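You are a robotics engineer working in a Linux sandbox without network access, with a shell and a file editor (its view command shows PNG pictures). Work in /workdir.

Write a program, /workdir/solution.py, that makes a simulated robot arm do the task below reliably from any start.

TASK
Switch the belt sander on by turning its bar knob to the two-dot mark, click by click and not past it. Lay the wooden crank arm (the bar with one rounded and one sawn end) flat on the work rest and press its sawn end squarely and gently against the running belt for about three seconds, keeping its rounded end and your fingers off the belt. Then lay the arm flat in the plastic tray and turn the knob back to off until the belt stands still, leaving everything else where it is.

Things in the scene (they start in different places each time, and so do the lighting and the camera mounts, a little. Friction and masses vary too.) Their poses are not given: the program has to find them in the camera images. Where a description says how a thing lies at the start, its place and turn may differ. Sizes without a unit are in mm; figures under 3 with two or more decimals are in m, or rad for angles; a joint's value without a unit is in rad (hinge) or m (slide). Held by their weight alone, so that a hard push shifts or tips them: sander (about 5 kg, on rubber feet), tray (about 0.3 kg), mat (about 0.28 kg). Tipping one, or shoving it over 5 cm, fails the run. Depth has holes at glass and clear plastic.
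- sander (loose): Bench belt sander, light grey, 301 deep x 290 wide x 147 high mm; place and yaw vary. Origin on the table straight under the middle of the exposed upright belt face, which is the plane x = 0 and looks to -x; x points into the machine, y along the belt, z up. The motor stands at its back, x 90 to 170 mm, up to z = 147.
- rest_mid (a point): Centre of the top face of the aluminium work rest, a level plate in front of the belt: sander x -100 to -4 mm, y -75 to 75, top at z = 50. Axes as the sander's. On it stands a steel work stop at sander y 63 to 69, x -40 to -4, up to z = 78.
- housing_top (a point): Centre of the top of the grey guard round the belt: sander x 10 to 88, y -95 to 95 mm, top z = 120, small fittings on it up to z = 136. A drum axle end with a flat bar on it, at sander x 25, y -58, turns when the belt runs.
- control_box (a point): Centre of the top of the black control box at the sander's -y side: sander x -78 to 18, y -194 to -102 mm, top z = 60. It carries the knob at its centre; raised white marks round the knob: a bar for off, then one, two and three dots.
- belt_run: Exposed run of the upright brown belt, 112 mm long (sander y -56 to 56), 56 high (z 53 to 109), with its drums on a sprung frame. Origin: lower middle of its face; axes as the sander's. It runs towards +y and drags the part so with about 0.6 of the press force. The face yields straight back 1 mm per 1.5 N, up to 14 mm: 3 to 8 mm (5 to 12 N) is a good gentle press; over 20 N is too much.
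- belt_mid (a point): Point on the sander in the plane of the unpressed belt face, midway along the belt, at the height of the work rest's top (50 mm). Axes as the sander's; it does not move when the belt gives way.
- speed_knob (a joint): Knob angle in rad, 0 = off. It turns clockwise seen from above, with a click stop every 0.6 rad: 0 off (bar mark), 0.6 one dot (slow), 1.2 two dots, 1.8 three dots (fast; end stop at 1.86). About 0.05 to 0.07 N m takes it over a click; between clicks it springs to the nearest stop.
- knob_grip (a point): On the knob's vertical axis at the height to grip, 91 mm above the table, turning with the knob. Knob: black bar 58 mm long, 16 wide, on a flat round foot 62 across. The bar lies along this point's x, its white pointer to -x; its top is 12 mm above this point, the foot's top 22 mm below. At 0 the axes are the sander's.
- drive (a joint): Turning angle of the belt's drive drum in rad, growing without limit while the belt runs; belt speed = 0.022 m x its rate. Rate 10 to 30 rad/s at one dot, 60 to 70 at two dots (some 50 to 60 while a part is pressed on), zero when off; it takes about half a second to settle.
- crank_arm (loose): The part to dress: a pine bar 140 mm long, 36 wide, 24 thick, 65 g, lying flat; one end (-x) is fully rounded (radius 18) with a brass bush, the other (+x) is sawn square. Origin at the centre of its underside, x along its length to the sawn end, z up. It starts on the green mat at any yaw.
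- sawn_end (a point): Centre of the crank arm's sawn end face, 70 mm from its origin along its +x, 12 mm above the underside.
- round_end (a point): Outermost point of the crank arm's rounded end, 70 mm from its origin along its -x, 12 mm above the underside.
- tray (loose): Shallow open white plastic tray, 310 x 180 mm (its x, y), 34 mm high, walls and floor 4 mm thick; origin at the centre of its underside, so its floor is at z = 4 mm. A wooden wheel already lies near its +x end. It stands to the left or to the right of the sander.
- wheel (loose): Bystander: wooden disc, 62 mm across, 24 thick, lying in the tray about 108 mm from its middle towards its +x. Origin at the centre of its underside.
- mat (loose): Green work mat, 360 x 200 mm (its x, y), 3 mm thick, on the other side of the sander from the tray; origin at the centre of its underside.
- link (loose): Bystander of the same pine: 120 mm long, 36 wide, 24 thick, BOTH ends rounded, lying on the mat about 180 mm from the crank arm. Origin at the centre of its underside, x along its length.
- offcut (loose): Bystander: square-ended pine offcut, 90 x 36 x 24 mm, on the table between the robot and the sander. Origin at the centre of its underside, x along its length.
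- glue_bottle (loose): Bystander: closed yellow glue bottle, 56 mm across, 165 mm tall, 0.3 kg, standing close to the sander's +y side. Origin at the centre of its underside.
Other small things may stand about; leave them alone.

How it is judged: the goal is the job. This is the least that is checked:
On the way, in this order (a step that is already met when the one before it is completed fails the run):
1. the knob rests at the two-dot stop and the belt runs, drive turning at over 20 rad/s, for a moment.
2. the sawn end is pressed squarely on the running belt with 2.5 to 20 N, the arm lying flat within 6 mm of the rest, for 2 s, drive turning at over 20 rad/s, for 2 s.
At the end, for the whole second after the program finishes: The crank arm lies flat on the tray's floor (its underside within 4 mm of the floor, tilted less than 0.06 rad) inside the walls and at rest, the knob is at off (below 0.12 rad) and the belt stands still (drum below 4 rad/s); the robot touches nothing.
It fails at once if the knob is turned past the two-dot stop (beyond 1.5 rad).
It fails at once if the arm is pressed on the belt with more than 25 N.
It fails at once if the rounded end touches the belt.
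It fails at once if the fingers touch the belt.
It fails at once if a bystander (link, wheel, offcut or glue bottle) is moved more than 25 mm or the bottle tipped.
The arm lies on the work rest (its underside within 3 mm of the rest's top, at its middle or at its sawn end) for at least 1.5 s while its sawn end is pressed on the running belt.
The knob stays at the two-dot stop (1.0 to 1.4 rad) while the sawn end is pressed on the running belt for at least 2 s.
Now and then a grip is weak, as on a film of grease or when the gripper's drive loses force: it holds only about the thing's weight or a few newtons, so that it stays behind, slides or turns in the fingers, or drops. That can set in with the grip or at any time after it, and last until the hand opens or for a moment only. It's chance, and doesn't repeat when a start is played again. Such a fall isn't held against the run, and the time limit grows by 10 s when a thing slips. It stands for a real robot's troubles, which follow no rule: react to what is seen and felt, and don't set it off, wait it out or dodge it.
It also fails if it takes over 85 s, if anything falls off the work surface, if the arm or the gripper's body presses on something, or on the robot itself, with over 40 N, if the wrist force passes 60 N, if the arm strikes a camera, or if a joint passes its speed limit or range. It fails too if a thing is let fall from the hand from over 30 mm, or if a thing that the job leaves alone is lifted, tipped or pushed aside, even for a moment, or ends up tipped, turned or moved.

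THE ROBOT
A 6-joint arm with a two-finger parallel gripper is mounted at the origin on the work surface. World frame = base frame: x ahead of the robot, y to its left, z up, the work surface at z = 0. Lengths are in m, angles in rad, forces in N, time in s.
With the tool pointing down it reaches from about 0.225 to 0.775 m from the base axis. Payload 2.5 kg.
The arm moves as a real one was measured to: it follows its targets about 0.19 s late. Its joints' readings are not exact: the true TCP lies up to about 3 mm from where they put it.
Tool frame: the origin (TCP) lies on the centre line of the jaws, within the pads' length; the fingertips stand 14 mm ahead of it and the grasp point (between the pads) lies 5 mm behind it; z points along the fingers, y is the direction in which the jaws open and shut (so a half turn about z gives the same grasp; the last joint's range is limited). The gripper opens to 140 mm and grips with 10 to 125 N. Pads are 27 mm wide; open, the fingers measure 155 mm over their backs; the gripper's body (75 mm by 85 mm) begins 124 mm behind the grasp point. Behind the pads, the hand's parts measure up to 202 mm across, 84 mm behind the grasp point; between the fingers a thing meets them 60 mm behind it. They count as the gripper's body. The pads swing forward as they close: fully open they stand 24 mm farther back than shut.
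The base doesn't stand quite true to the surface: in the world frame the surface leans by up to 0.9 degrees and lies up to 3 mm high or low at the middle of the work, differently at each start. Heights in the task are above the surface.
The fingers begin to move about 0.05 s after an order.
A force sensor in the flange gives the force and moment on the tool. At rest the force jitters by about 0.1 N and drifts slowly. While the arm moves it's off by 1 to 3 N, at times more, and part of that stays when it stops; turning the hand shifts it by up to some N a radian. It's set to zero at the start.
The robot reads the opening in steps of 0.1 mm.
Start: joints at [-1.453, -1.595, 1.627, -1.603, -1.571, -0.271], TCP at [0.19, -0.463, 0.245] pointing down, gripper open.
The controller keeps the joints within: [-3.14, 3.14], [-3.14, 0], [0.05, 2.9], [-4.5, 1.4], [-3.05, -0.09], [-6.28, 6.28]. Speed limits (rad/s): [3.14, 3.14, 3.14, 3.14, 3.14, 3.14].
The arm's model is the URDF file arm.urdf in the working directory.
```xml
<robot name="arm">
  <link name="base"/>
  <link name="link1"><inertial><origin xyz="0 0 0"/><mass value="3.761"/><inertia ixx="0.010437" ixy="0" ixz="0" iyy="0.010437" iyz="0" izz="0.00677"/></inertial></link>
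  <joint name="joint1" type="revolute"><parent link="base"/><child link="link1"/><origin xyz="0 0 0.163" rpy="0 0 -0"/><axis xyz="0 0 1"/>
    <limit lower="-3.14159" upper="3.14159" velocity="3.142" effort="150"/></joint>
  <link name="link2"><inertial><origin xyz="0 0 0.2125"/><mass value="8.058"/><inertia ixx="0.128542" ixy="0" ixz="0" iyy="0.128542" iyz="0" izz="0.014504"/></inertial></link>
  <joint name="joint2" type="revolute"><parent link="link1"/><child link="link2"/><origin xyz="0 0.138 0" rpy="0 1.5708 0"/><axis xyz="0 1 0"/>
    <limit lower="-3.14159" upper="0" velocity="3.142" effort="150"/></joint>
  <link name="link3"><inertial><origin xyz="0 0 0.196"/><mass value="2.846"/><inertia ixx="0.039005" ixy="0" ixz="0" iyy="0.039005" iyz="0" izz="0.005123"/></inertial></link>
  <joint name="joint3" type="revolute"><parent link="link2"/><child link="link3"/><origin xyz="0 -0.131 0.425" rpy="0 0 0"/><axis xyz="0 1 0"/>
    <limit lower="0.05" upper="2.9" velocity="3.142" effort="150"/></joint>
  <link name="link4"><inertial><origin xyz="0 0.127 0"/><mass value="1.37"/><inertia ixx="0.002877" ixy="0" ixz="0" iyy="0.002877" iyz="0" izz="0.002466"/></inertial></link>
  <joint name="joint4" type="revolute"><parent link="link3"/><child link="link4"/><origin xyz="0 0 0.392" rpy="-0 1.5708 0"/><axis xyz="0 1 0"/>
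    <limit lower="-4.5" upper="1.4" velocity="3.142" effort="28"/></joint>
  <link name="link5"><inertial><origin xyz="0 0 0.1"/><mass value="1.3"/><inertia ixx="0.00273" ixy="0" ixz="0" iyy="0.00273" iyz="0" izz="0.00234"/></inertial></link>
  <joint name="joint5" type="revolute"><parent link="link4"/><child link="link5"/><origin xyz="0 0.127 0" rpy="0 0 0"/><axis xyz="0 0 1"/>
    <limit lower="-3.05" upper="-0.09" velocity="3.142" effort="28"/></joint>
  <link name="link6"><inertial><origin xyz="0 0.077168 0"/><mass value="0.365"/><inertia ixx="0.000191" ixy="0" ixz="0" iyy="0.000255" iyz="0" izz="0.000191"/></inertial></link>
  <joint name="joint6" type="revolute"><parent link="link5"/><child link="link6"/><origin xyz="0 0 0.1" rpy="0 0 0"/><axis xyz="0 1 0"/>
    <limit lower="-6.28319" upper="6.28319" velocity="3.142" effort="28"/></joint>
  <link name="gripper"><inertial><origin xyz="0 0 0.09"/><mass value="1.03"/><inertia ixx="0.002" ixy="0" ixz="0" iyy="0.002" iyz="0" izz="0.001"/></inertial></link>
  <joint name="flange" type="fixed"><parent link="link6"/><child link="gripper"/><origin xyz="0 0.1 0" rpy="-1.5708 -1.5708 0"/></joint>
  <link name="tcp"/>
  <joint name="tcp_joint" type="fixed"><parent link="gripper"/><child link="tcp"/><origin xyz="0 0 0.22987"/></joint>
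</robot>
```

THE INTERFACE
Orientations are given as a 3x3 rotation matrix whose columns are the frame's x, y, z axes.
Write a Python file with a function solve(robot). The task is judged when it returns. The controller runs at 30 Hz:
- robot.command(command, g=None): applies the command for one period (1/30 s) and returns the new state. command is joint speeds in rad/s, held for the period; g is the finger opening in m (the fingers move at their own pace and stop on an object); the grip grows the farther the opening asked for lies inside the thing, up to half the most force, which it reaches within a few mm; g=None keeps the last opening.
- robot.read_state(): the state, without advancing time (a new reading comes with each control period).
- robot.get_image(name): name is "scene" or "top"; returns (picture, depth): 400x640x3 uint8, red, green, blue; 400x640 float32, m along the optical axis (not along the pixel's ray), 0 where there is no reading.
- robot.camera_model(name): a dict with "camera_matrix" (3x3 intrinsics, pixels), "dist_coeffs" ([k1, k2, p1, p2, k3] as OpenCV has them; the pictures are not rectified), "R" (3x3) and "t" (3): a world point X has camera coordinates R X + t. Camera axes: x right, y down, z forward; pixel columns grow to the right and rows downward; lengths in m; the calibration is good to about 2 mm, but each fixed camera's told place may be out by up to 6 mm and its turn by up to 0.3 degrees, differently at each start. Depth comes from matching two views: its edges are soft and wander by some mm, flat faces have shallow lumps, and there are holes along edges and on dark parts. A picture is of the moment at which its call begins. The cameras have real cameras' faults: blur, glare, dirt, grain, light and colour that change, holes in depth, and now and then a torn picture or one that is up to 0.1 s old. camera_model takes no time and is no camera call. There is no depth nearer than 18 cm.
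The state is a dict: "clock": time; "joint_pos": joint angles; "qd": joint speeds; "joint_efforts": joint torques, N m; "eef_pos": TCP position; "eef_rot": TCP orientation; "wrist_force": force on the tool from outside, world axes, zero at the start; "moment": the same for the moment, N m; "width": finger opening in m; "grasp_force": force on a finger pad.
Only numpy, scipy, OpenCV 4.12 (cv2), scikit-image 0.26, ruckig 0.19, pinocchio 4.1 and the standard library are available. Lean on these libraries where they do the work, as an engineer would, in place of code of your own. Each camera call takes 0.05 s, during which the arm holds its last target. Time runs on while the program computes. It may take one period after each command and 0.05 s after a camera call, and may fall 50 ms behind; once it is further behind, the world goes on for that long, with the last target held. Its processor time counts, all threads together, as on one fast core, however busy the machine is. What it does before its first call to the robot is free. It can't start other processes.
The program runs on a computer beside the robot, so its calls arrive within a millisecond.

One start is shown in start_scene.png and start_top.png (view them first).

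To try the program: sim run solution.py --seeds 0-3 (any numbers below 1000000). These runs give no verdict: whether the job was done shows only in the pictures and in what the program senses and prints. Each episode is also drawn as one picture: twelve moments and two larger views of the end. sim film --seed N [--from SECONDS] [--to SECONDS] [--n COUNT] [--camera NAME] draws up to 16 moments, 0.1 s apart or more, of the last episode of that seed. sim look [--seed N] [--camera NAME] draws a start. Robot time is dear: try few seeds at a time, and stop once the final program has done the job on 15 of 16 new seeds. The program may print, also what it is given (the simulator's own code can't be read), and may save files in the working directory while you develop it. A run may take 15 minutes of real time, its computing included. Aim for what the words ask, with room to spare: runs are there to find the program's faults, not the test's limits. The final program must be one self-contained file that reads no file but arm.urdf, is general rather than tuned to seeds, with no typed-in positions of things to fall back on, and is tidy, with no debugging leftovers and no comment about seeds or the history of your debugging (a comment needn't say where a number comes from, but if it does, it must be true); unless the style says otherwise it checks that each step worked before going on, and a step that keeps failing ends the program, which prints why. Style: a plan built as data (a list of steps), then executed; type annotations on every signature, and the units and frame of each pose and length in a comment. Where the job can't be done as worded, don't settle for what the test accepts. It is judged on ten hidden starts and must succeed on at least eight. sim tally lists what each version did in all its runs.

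View /workdir/start_scene.png

View /workdir/start_top.png

```bash
cd /workdir; ls -la; sim --help; nproc; python3 -V; cat arm.urdf | head -5
```

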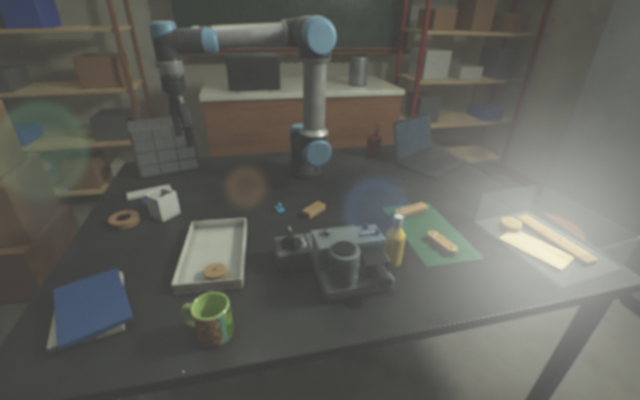

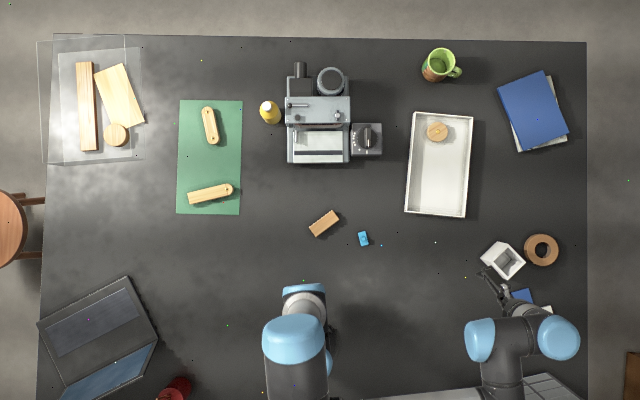

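```text
total 584
drwxr-xr-x  3 agent agent   4096 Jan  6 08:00 .
drwxr-xr-x 23 root  root    4096 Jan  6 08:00 ..
-rw-r--r--  1 agent agent   2854 Jan  1  1970 arm.urdf
drwxr-xr-x  2 agent agent   4096 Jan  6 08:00 pics
-rw-r--r--  1 agent agent 247465 Jan  1  1970 start_scene.png
-rw-r--r--  1 agent agent 329114 Jan  1  1970 start_top.png
usage: sim [-h] {run,look,film,tally} ...

positional arguments:
  {run,look,film,tally}

options:
  -h, --help            show this help message and exit
4
Python 3.13.15
<robot name="arm">
  <link name="base"/>
  <link name="link1"><inertial><origin xyz="0 0 0"/><mass value="3.761"/><inertia ixx="0.010437" ixy="0" ixz="0" iyy="0.010437" iyz="0" izz="0.00677"/></inertial></link>
  <joint name="joint1" type="revolute"><parent link="base"/><child link="link1"/><origin xyz="0 0 0.163" rpy="0 0 -0"/><axis xyz="0 0 1"/>
    <limit lower="-3.14159" upper="3.14159" velocity="3.142" effort="150"/></joint>
```

```bash
cd /workdir; for c in run look film tally; do sim $c --help; done; ls pics; sim tally
```

```text
usage: sim run [-h] [--seeds SEEDS] [--film] program

positional arguments:
  program

options:
  -h, --help     show this help message and exit
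  --seeds SEEDS
  --film
usage: sim look [-h] [--seed SEED] [--camera CAMERA]

options:
  -h, --help       show this help message and exit
  --seed SEED
  --camera CAMERA
usage: sim film [-h] [--seed SEED] [--from START] [--to STOP] [--n N]
                [--camera CAMERA]

options:
  -h, --help       show this help message and exit
  --seed SEED
  --from START
  --to STOP
  --n N
  --camera CAMERA
usage: sim tally [-h] [program]

positional arguments:
  program

options:
  -h, --help  show this help message and exit
no runs yet
```

```bash
cd /workdir; mkdir -p data; cat > cap.py <<'E'
import numpy as np, pickle, time, os
def solve(robot):
    d={'state':robot.read_state()}
    for n in ('top','scene'):
        d[n+'_m']=robot.camera_model(n)
        d[n]=[robot.get_image(n) for _ in range(7 if n=='top' else 3)]
    i=len(os.listdir('data'))
    fn='data/%d.pkl'%time.time_ns()
    pickle.dump(d,open(fn,'wb'))
    print(fn, d['top_m'], d['scene_m'], d['state'])
E
time sim run cap.py --seeds 0-1; ls data pics
```

```text
seed 0: ran (1.8 s)
  peaks (forces smoothed over 0.04 s; joint_speed as a share of its limit): {'wrist_N': 0.02, 'joint_speed': 0.0}
  printed:
    data/1799222509694083019.pkl {'camera_matrix': array([[489.59,   0.  , 316.41],
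           [  0.  , 489.59, 177.19],
           [  0.  ,   0.  ,   1.  ]]), 'dist_coeffs': array([0., 0., 0., 0., 0.]), 'R': array([[-0.00735825, -0.99994927, -0.00687917],
           [-0.99811722,  0.00776333, -0.06084197],
           [ 0.06089229,  0.00641852, -0.99812371]]), 't': array([-0.02565918,  0.51086379,  1.48232307])} {'camera_matrix': array([[334.85714286,   0.        , 323.5       ],
           [  0.        , 334.85714286, 208.64285714],
           [  0.        ,   0.        ,   1.        ]]), 'dist_coeffs': array([-0.0303,  0.    ,  0.    ,  0.    ,  0.    ]), 'R': array([[ 0.2506667 ,  0.96798219,  0.01329238],
           [ 0.51903936, -0.12279366, -0.84588407],
           [-0.81716849,  0.21893424, -0.53320113]]), 't': array([-0.11017334, -0.17834553,  1.55543446])} {'clock': 0.0, 'joint_pos': array([-1.453296, -1.5945  ,  1.6272  , -1.6035  , -1.5708  , -0.271308]), 'qd': array([ 0.00081887, -0.00062351, -0.00206384, -0.00102478, -0.00192936,
           -0.00011325]), 'joint_efforts': array([-1.16364838e-01, -2.23100377e+01, -2.37236365e+01, -2.69446059e+00,
           -1.10118842e-02,  1.45998237e-02]), 'eef_pos': array([ 0.18954677, -0.46268828,  0.24519886]), 'eef_rot': array([[ 3.79085956e-01, -9.25361463e-01, -3.21726718e-06],
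           [-9.25361463e-01, -3.79085956e-01, -4.07848787e-06],
           [ 2.55445470e-06,  4.52323254e-06, -1.00000000e+00]]), 'wrist_force': array([0., 0., 0.]), 'moment': array([-5.63190715e-05, -7.92427328e-04,  4.79347532e-04]), 'grasp_force': 0.0, 'width': 0.140008}
seed 1: ran (1.8 s)
  peaks (forces smoothed over 0.04 s; joint_speed as a share of its limit): {'wrist_N': 0.03, 'joint_speed': 0.0}
  printed:
    data/1799222512266091640.pkl {'camera_matrix': array([[489.59,   0.  , 316.41],
           [  0.  , 489.59, 177.19],
           [  0.  ,   0.  ,   1.  ]]), 'dist_coeffs': array([0., 0., 0., 0., 0.]), 'R': array([[-2.01892645e-02, -9.99794465e-01, -1.84946347e-03],
           [-9.98189894e-01,  2.02616103e-02, -5.66251032e-02],
           [ 5.66509379e-02,  7.02896561e-04, -9.98393799e-01]]), 't': array([-0.00337367,  0.50672282,  1.50360931])} {'camera_matrix': array([[334.85714286,   0.        , 323.5       ],
           [  0.        , 334.85714286, 208.64285714],
           [  0.        ,   0.        ,   1.        ]]), 'dist_coeffs': array([-0.0303,  0.    ,  0.    ,  0.    ,  0.    ]), 'R': array([[ 0.27797394,  0.96057877,  0.0043496 ],
           [ 0.48197292, -0.13555446, -0.86563681],
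           [-0.83092274,  0.24272086, -0.50065356]]), 't': array([-0.13207131, -0.16698034,  1.54592367])} {'clock': 0.0, 'joint_pos': array([-1.453296, -1.5945  ,  1.6272  , -1.6035  , -1.5708  , -0.271296]), 'qd': array([-0.00031861,  0.00040752, -0.00219406, -0.00049024,  0.00188048,
            0.00172961]), 'joint_efforts': array([  0.31729515, -22.68593243, -23.68388414,  -2.67416519,
             0.05451904,   0.03397147]), 'eef_pos': array([ 0.18954677, -0.46268828,  0.24519886]), 'eef_rot': array([[ 3.79074852e-01, -9.25366012e-01, -3.21726718e-06],
           [-9.25366012e-01, -3.79074852e-01, -4.07848787e-06],
           [ 2.55450898e-06,  4.52320189e-06, -1.00000000e+00]]), 'wrist_force': array([0., 0., 0.]), 'moment': array([0.00918468, 0.00612277, 0.00346089]), 'grasp_force': 0.0, 'width': 0.140008}
2 run
data:
1799222509694083019.pkl
1799222512266091640.pkl

pics:

real	0m23.940s
user	0m0.034s
sys	0m0.004s
```

```bash
cd /workdir; sed -i 's/print(fn.*/print(fn)/' cap.py; sim run cap.py --seeds 2-11 | grep data; i=0; for f in $(ls data/*.pkl); do mv $f data/s$i.pkl; i=$((i+1)); done; ls data pics
cat > v.py <<'E'
import pickle,cv2,numpy as np
ims=[]
for i in range(12):
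    d=pickle.load(open(f'data/s{i}.pkl','rb'))
    ims.append(d['top'][0][0][:,:,::-1])
for k in range(2):
    cv2.imwrite(f'o{k}.png',np.vstack([np.hstack(ims[6*k+2*j:6*k+2*j+2]) for j in range(3)]))
E
python3 v.py
```

View /workdir/o0.png

View /workdir/o1.png

```text
    data/1799222553154971476.pkl
    data/1799222551350413031.pkl
    data/1799222551427091725.pkl
    data/1799222550419970827.pkl
    data/1799222573680014259.pkl
    data/1799222573987695421.pkl
    data/1799222574945411883.pkl
    data/1799222583076492332.pkl
    data/1799222595822355652.pkl
    data/1799222595779964521.pkl
data:
s0.pkl
s1.pkl
s10.pkl
s11.pkl
s2.pkl
s3.pkl
s4.pkl
s5.pkl
s6.pkl
s7.pkl
s8.pkl
s9.pkl

pics:
```

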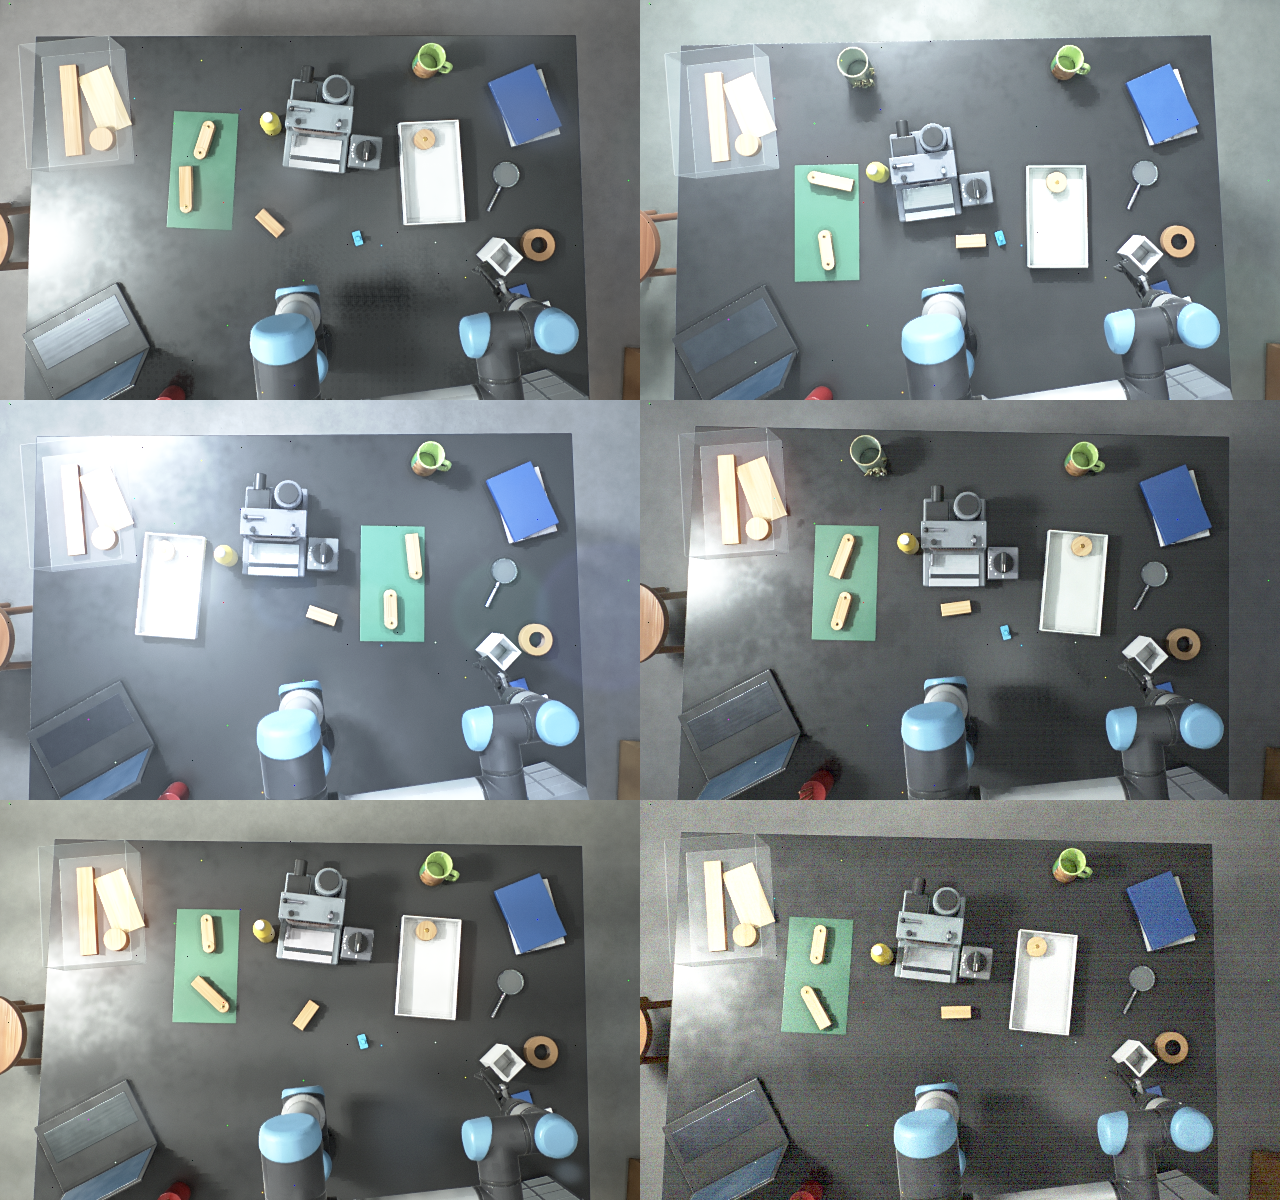

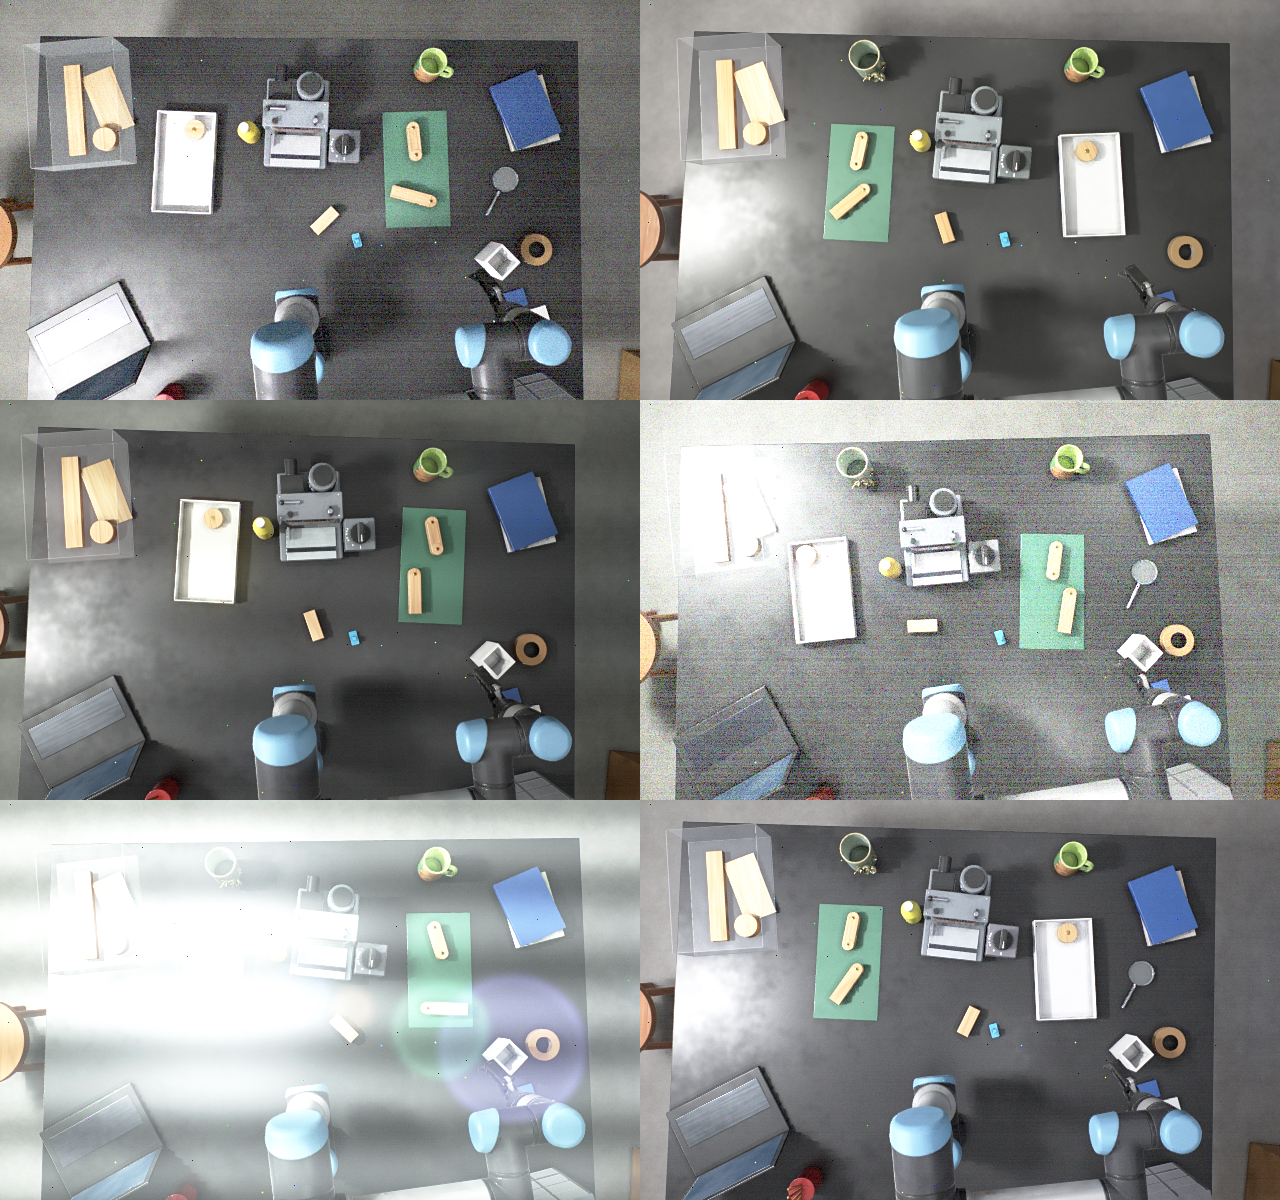

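```bash
cd /workdir; cat > v.py <<'E'
import pickle,cv2,numpy as np
def cloud(m,D):
    K=m['camera_matrix'];v,u=np.mgrid[:400,:640]
    n=cv2.undistortPoints(np.stack([u,v],-1).reshape(-1,1,2).astype(float),K,m['dist_coeffs']).reshape(400,640,2)
    P=np.dstack([n,np.ones((400,640))])*D[...,None]
    return (P-m['t'])@m['R']
if __name__=='__main__':
  rows=[]
  for i in (0,9,10):
    d=pickle.load(open(f'data/s{i}.pkl','rb'))
    Ds=np.array([x[1] for x in d['top']]);Ds[Ds==0]=np.nan
    D=np.nanmedian(Ds,0)
    print(np.nanmedian(np.nanstd(Ds,0)))
    z=cloud(d['top_m'],D)[...,2]
    I=np.median([x[0] for x in d['top']],0).astype(np.uint8)[:,:,::-1]
    c=cv2.applyColorMap(np.clip(np.nan_to_num(z+.01)/.15*255,0,255).astype(np.uint8),cv2.COLORMAP_TURBO);c[np.isnan(z)]=0
    s=np.s_[40:260,130:490]
    rows.append(cv2.resize(np.hstack([I[s],c[s]]),None,fx=2.5,fy=2.5,interpolation=cv2.INTER_NEAREST))
  cv2.imwrite('o0.png',np.vstack(rows))
  rows=[]
  for i in (0,7,8,9,10,11):
    d=pickle.load(open(f'data/s{i}.pkl','rb'))
    D=d['scene'][0][1]
    z=cloud(d['scene_m'],D)[...,2]
    c=cv2.applyColorMap(np.clip(np.nan_to_num(z+.01)/.15*255,0,255).astype(np.uint8),cv2.COLORMAP_TURBO);c[D==0]=0
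    rows.append(np.hstack([d['scene'][0][0][150:350,100:560,::-1],c[150:350,100:560]]))
  cv2.imwrite('o1.png',cv2.resize(np.vstack(rows),None,fx=1.5,fy=1.5))
E
python3 v.py 2>/dev/null
```

View /workdir/o0.png

View /workdir/o1.png

```text
0.0035245891
0.003658808
0.0037117735
```

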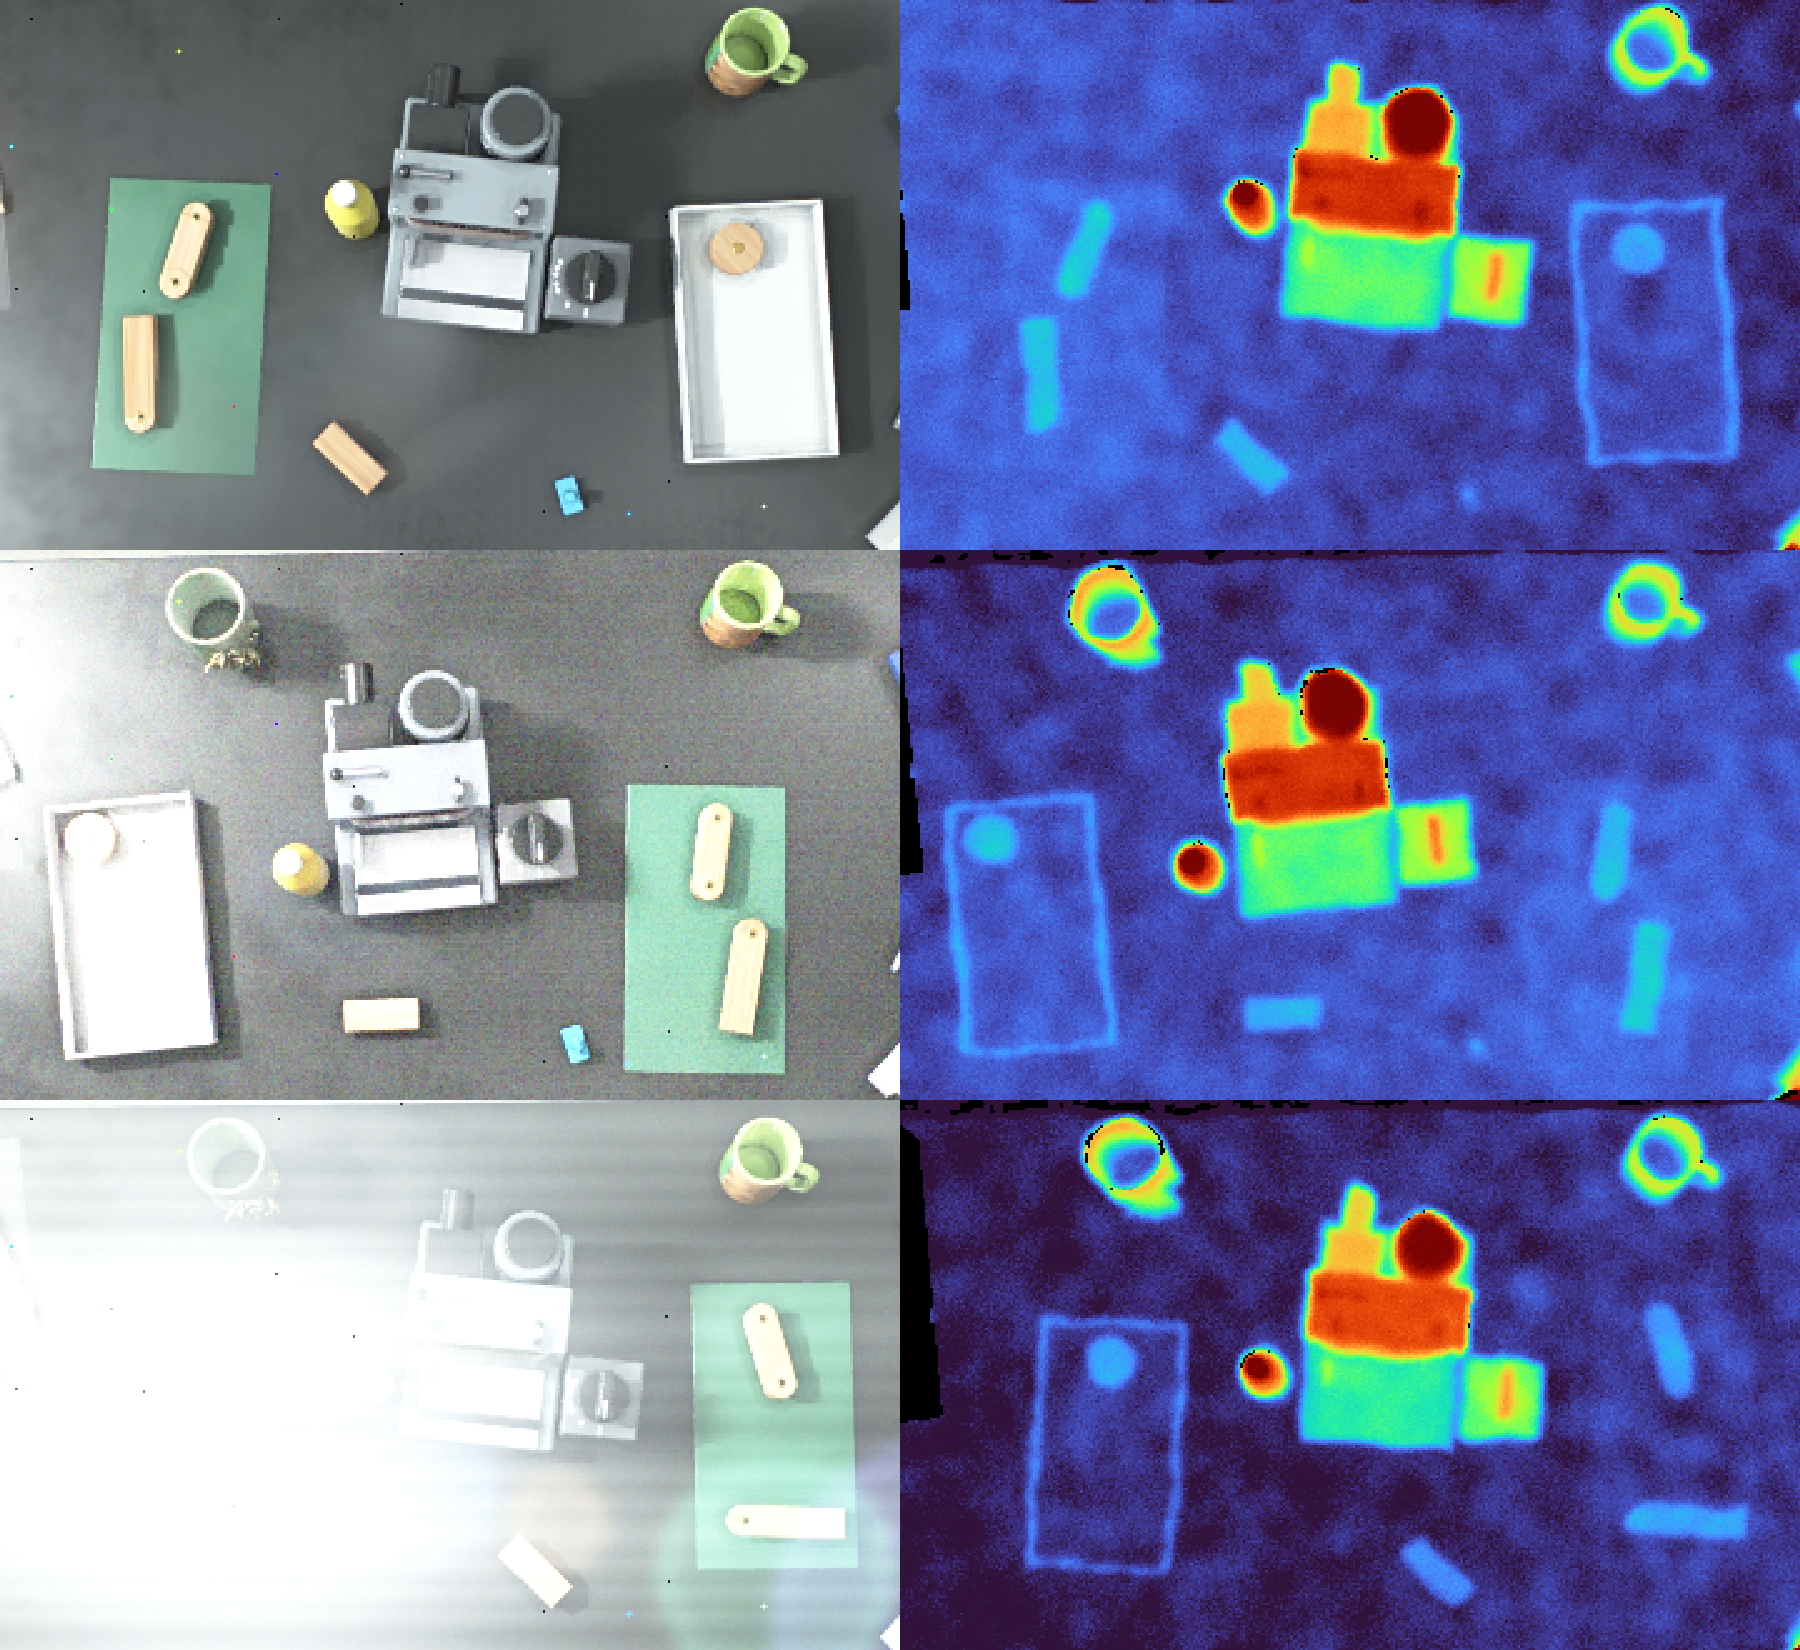

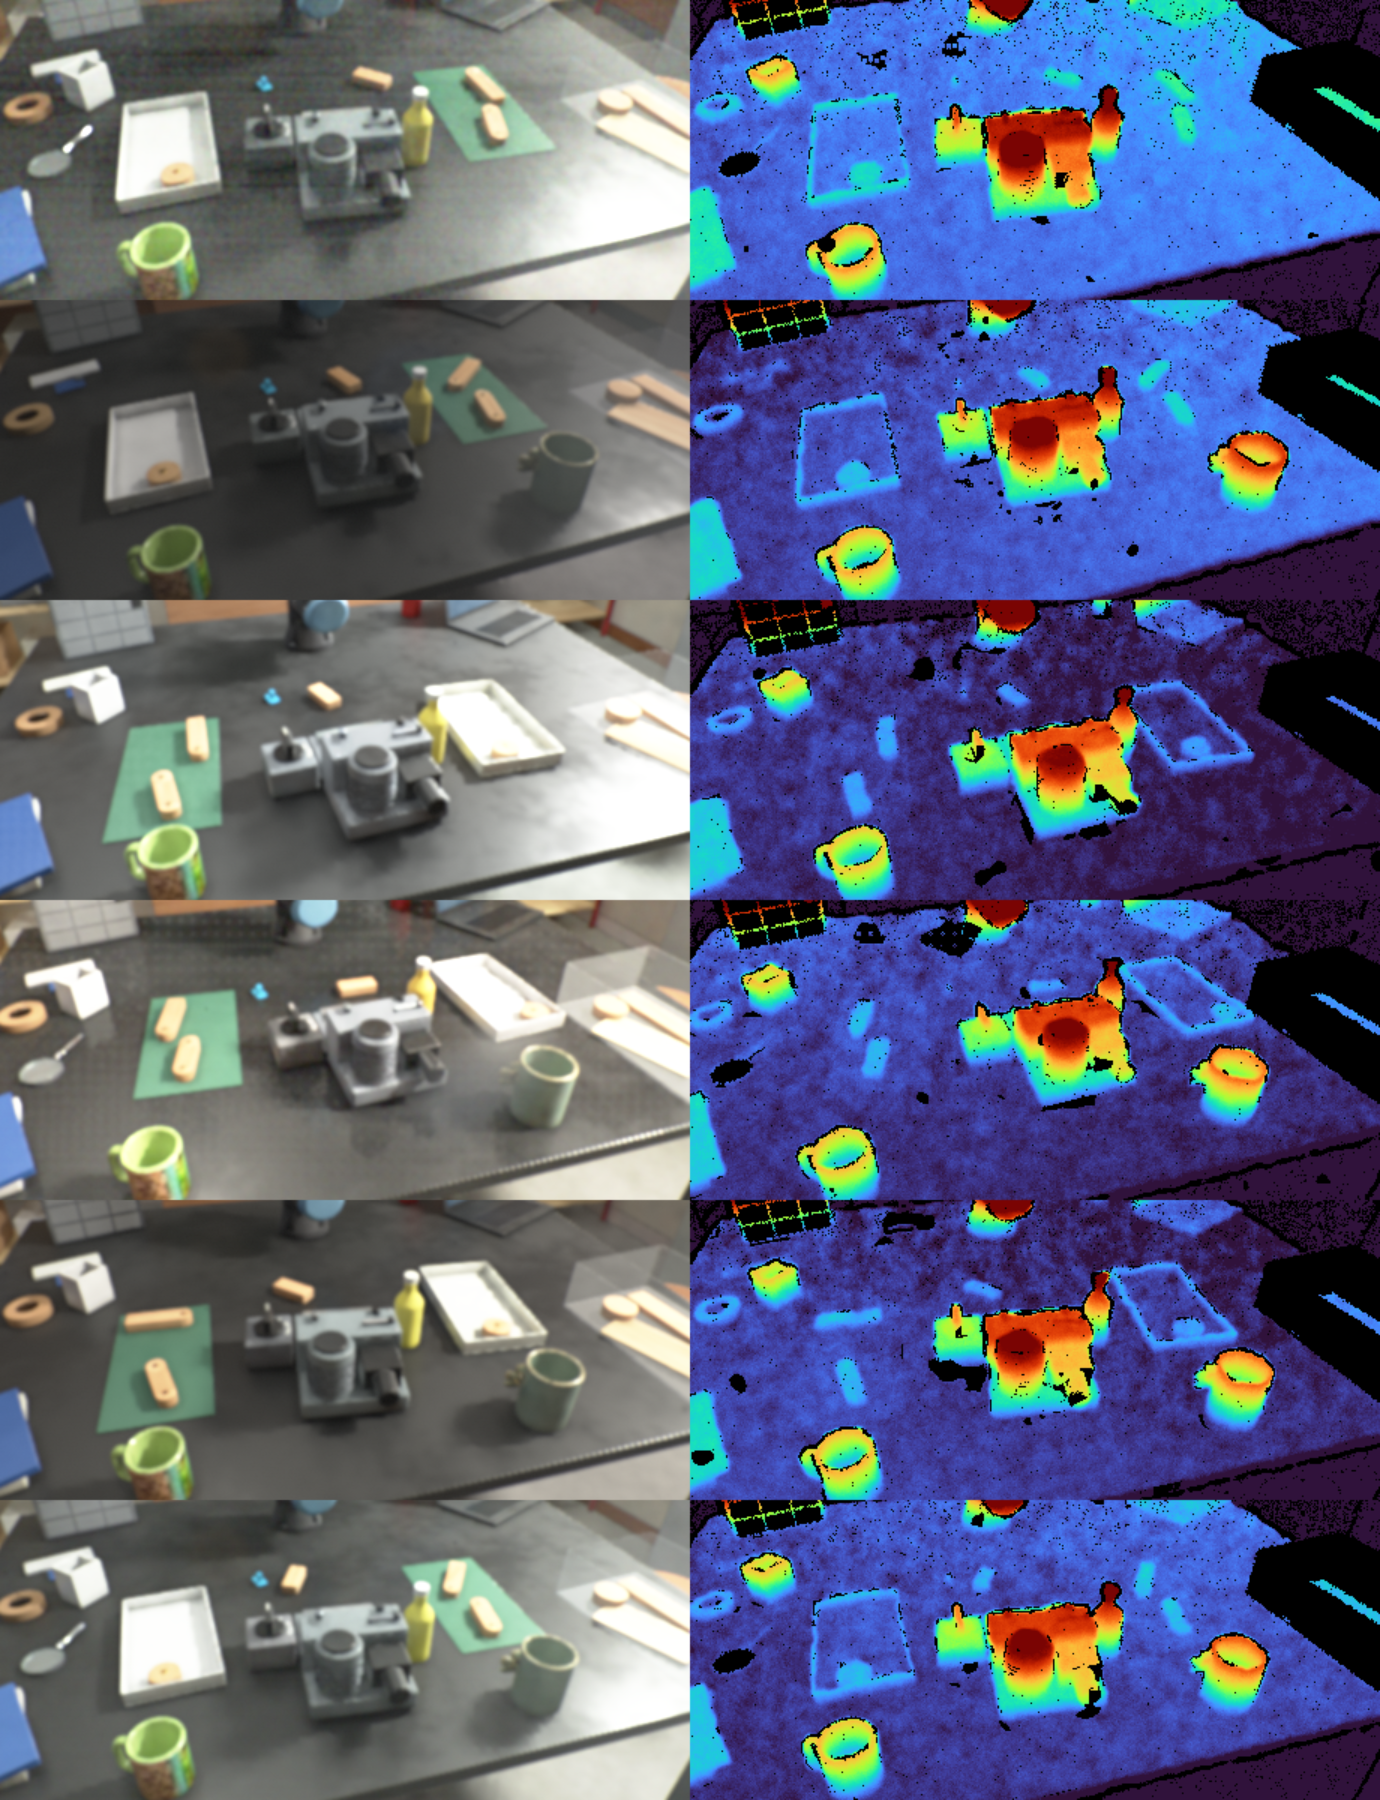

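```bash
cd /workdir; cat > e1.py <<'E'
import pickle,cv2,numpy as np,warnings
warnings.simplefilter('ignore')
from v import cloud
from scipy.optimize import least_squares
from scipy import ndimage as ni
def plane(P):
    P=P.reshape(-1,3);P=P[np.isfinite(P[:,2])]
    P=P[(P[:,0]>.2)&(P[:,0]<.8)&(abs(P[:,1])<.55)&(abs(P[:,2])<.04)]
    A=np.c_[P[:,0]-.5,P[:,1],np.ones(len(P))];c=np.zeros(3);c[2]=np.median(P[:,2])
    for t in (.02,.01,.006,.005,.005):
        k=abs(A@c-P[:,2])<t;c=np.linalg.lstsq(A[k],P[k,2],rcond=None)[0]
    return c
B=[(-.1,.17,-.1,.1,.045),(-.1,-.004,-.075,.075,.05),(.01,.088,-.095,.095,.12),(-.078,.018,-.194,-.102,.06),(-.059,-.001,-.156,-.14,.1),(.09,.17,-.085,-.005,.147),(.09,.15,.01,.08,.1)]
g=np.arange(-.3,.3,.001);X,Y=np.meshgrid(g,g,indexing='ij');M=np.zeros_like(X)
for b in B: M=np.maximum(M,b[4]*((X>b[0])&(X<b[1])&(Y>b[2])&(Y<b[3])))
M=ni.gaussian_filter(M,4)
acc=[];hs=[]
for i in range(12):
    d=pickle.load(open(f'data/s{i}.pkl','rb'))
    cs={}
    for n in ('scene','top'):
        Ds=np.array([x[1] for x in d[n]]);Ds[Ds==0]=np.nan
        P=cloud(d[n+'_m'],np.nanmedian(Ds,0));c=cs[n]=plane(P)
    h=P[...,2]-(c[0]*(P[...,0]-.5)+c[1]*P[...,1]+c[2])
    k=(abs(h-.12)<.008)&(abs(P[...,1])<.2)&(P[...,0]>.4)&(P[...,0]<.75)
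    x0=np.median(P[k],0)
    k=(np.hypot(P[...,0]-x0[0],P[...,1]-x0[1]+.04)<.25)&np.isfinite(h)
    Q=P[k];hh=h[k]
    def f(p):
        dx,dy=Q[:,0]-p[0],Q[:,1]-p[1];C,S=np.cos(p[2]),np.sin(p[2])
        return ni.map_coordinates(M,[(C*dx+S*dy+.3)*1000,(-S*dx+C*dy+.3)*1000],order=1)-hh
    p=least_squares(f,[x0[0]-.05,x0[1],0],loss='soft_l1',f_scale=.01,x_scale=[1,1,8],diff_step=None).x
    print(i,np.degrees(cs['top'][:2]).round(2),(cs['top'][2]*1e3).round(1),np.degrees(cs['scene'][:2]).round(2),(cs['scene'][2]*1e3).round(1),p.round(3))
    m=d['top_m'];I=np.median([x[0] for x in d['top']],0).astype(np.float32)
    gx,gy=np.meshgrid(np.arange(.22,-.14,-.0005),np.arange(.13,-.22,-.0005),indexing='ij')
    def warp(img,z):
        C,S=np.cos(p[2]),np.sin(p[2]);wx=p[0]+C*gx-S*gy;wy=p[1]+S*gx+C*gy
        W=np.dstack([wx,wy,z+c[0]*(wx-.5)+c[1]*wy+c[2]])@m['R'].T+m['t'];uv=(W/W[...,2:])@m['camera_matrix'].T
        return cv2.remap(img,uv[...,0].astype('f4'),uv[...,1].astype('f4'),cv2.INTER_CUBIC)
    z=np.where((gx>0.005)&(gy>-.1),.12,np.where(gy<-.1,.06,.05))
    acc.append(warp(I,z));hs.append(warp(np.nan_to_num(h).astype('f4'),z))
A=np.mean(acc,0)[...,::-1];H=np.mean(hs,0)
A=np.clip((A-60)*1.35,0,255).astype('u1').copy()
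Hc=cv2.applyColorMap(np.clip(H/.15*255,0,255).astype('u1'),cv2.COLORMAP_TURBO)
for im in (A,Hc):
  for v in range(-200,221,20):
    cv2.putText(im,str(v),(0,int((220-v)*2)+4),0,.35,(0,0,255));cv2.line(im,(28,(220-v)*2),(40,(220-v)*2),(0,0,255))
    cv2.putText(im,str(v),((130-v)*2-12,712),0,.35,(0,0,255));cv2.line(im,((130-v)*2,685),((130-v)*2,700),(0,0,255))
cv2.imwrite('o0.png',np.hstack([A,Hc]))
for x,y in [(-50,0),(-50,88),(-50,-88),(-90,0),(60,0),(130,45),(180,55),(130,-45),(-60,-180),(-30,-148),(160,15)]: print(x,y,H[(220-x)*2,(130-y)*2].round(4))
cv2.imwrite('o1.png',np.vstack([np.hstack([cv2.resize(a[...,::-1],None,fx=.6,fy=.6) for a in acc[4*j:4*j+4]]) for j in range(3)]))
E
python3 e1.py
```

View /workdir/o0.png

View /workdir/o1.png

```text
0 [-0.05  0.57] 2.4 [-0.25  0.65] 14.5 [ 0.633 -0.033 -0.106]
1 [-0.96  0.24] 2.6 [-0.81  0.13] -0.7 [0.483 0.081 0.127]
2 [0.   0.78] 4.2 [-0.22  0.68] 4.9 [ 0.603  0.101 -0.035]
3 [0.77 0.02] 1.7 [0.86 0.15] -2.2 [0.56  0.007 0.028]
4 [-0.53 -0.12] -1.0 [-0.63 -0.07] 10.0 [ 0.662  0.013 -0.094]
5 [0.37 0.62] 5.9 [0.11 0.95] 1.7 [ 0.602  0.059 -0.075]
6 [-0.49 -0.09] 8.4 [-0.58  0.17] 0.7 [ 0.642  0.032 -0.011]
7 [0.49 0.59] -2.0 [0.13 0.72] 6.3 [ 0.597 -0.033 -0.054]
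8 [-0.17 -0.12] 3.2 [-0.1  -0.34] -5.6 [ 0.659 -0.014  0.079]
9 [-0.53 -0.32] 3.1 [-0.65 -0.04] -0.6 [0.598 0.045 0.068]
10 [ 0.22 -0.35] -5.4 [ 0.19 -0.36] -2.6 [ 0.604 -0.028 -0.087]
11 [-0.58  0.53] 0.7 [-0.46  0.4 ] 2.6 [ 0.641 -0.023 -0.072]
-50 0 0.0492
-50 88 0.0359
-50 -88 0.0394
-90 0 0.0471
60 0 0.1191
130 45 0.093
180 55 0.07
130 -45 0.1464
-60 -180 0.0599
-30 -148 0.0967
160 15 0.0069
[ WARN:0@11.670] global loadsave.cpp:1063 imwrite_ Unsupported depth image for selected encoder is fallbacked to CV_8U.
```

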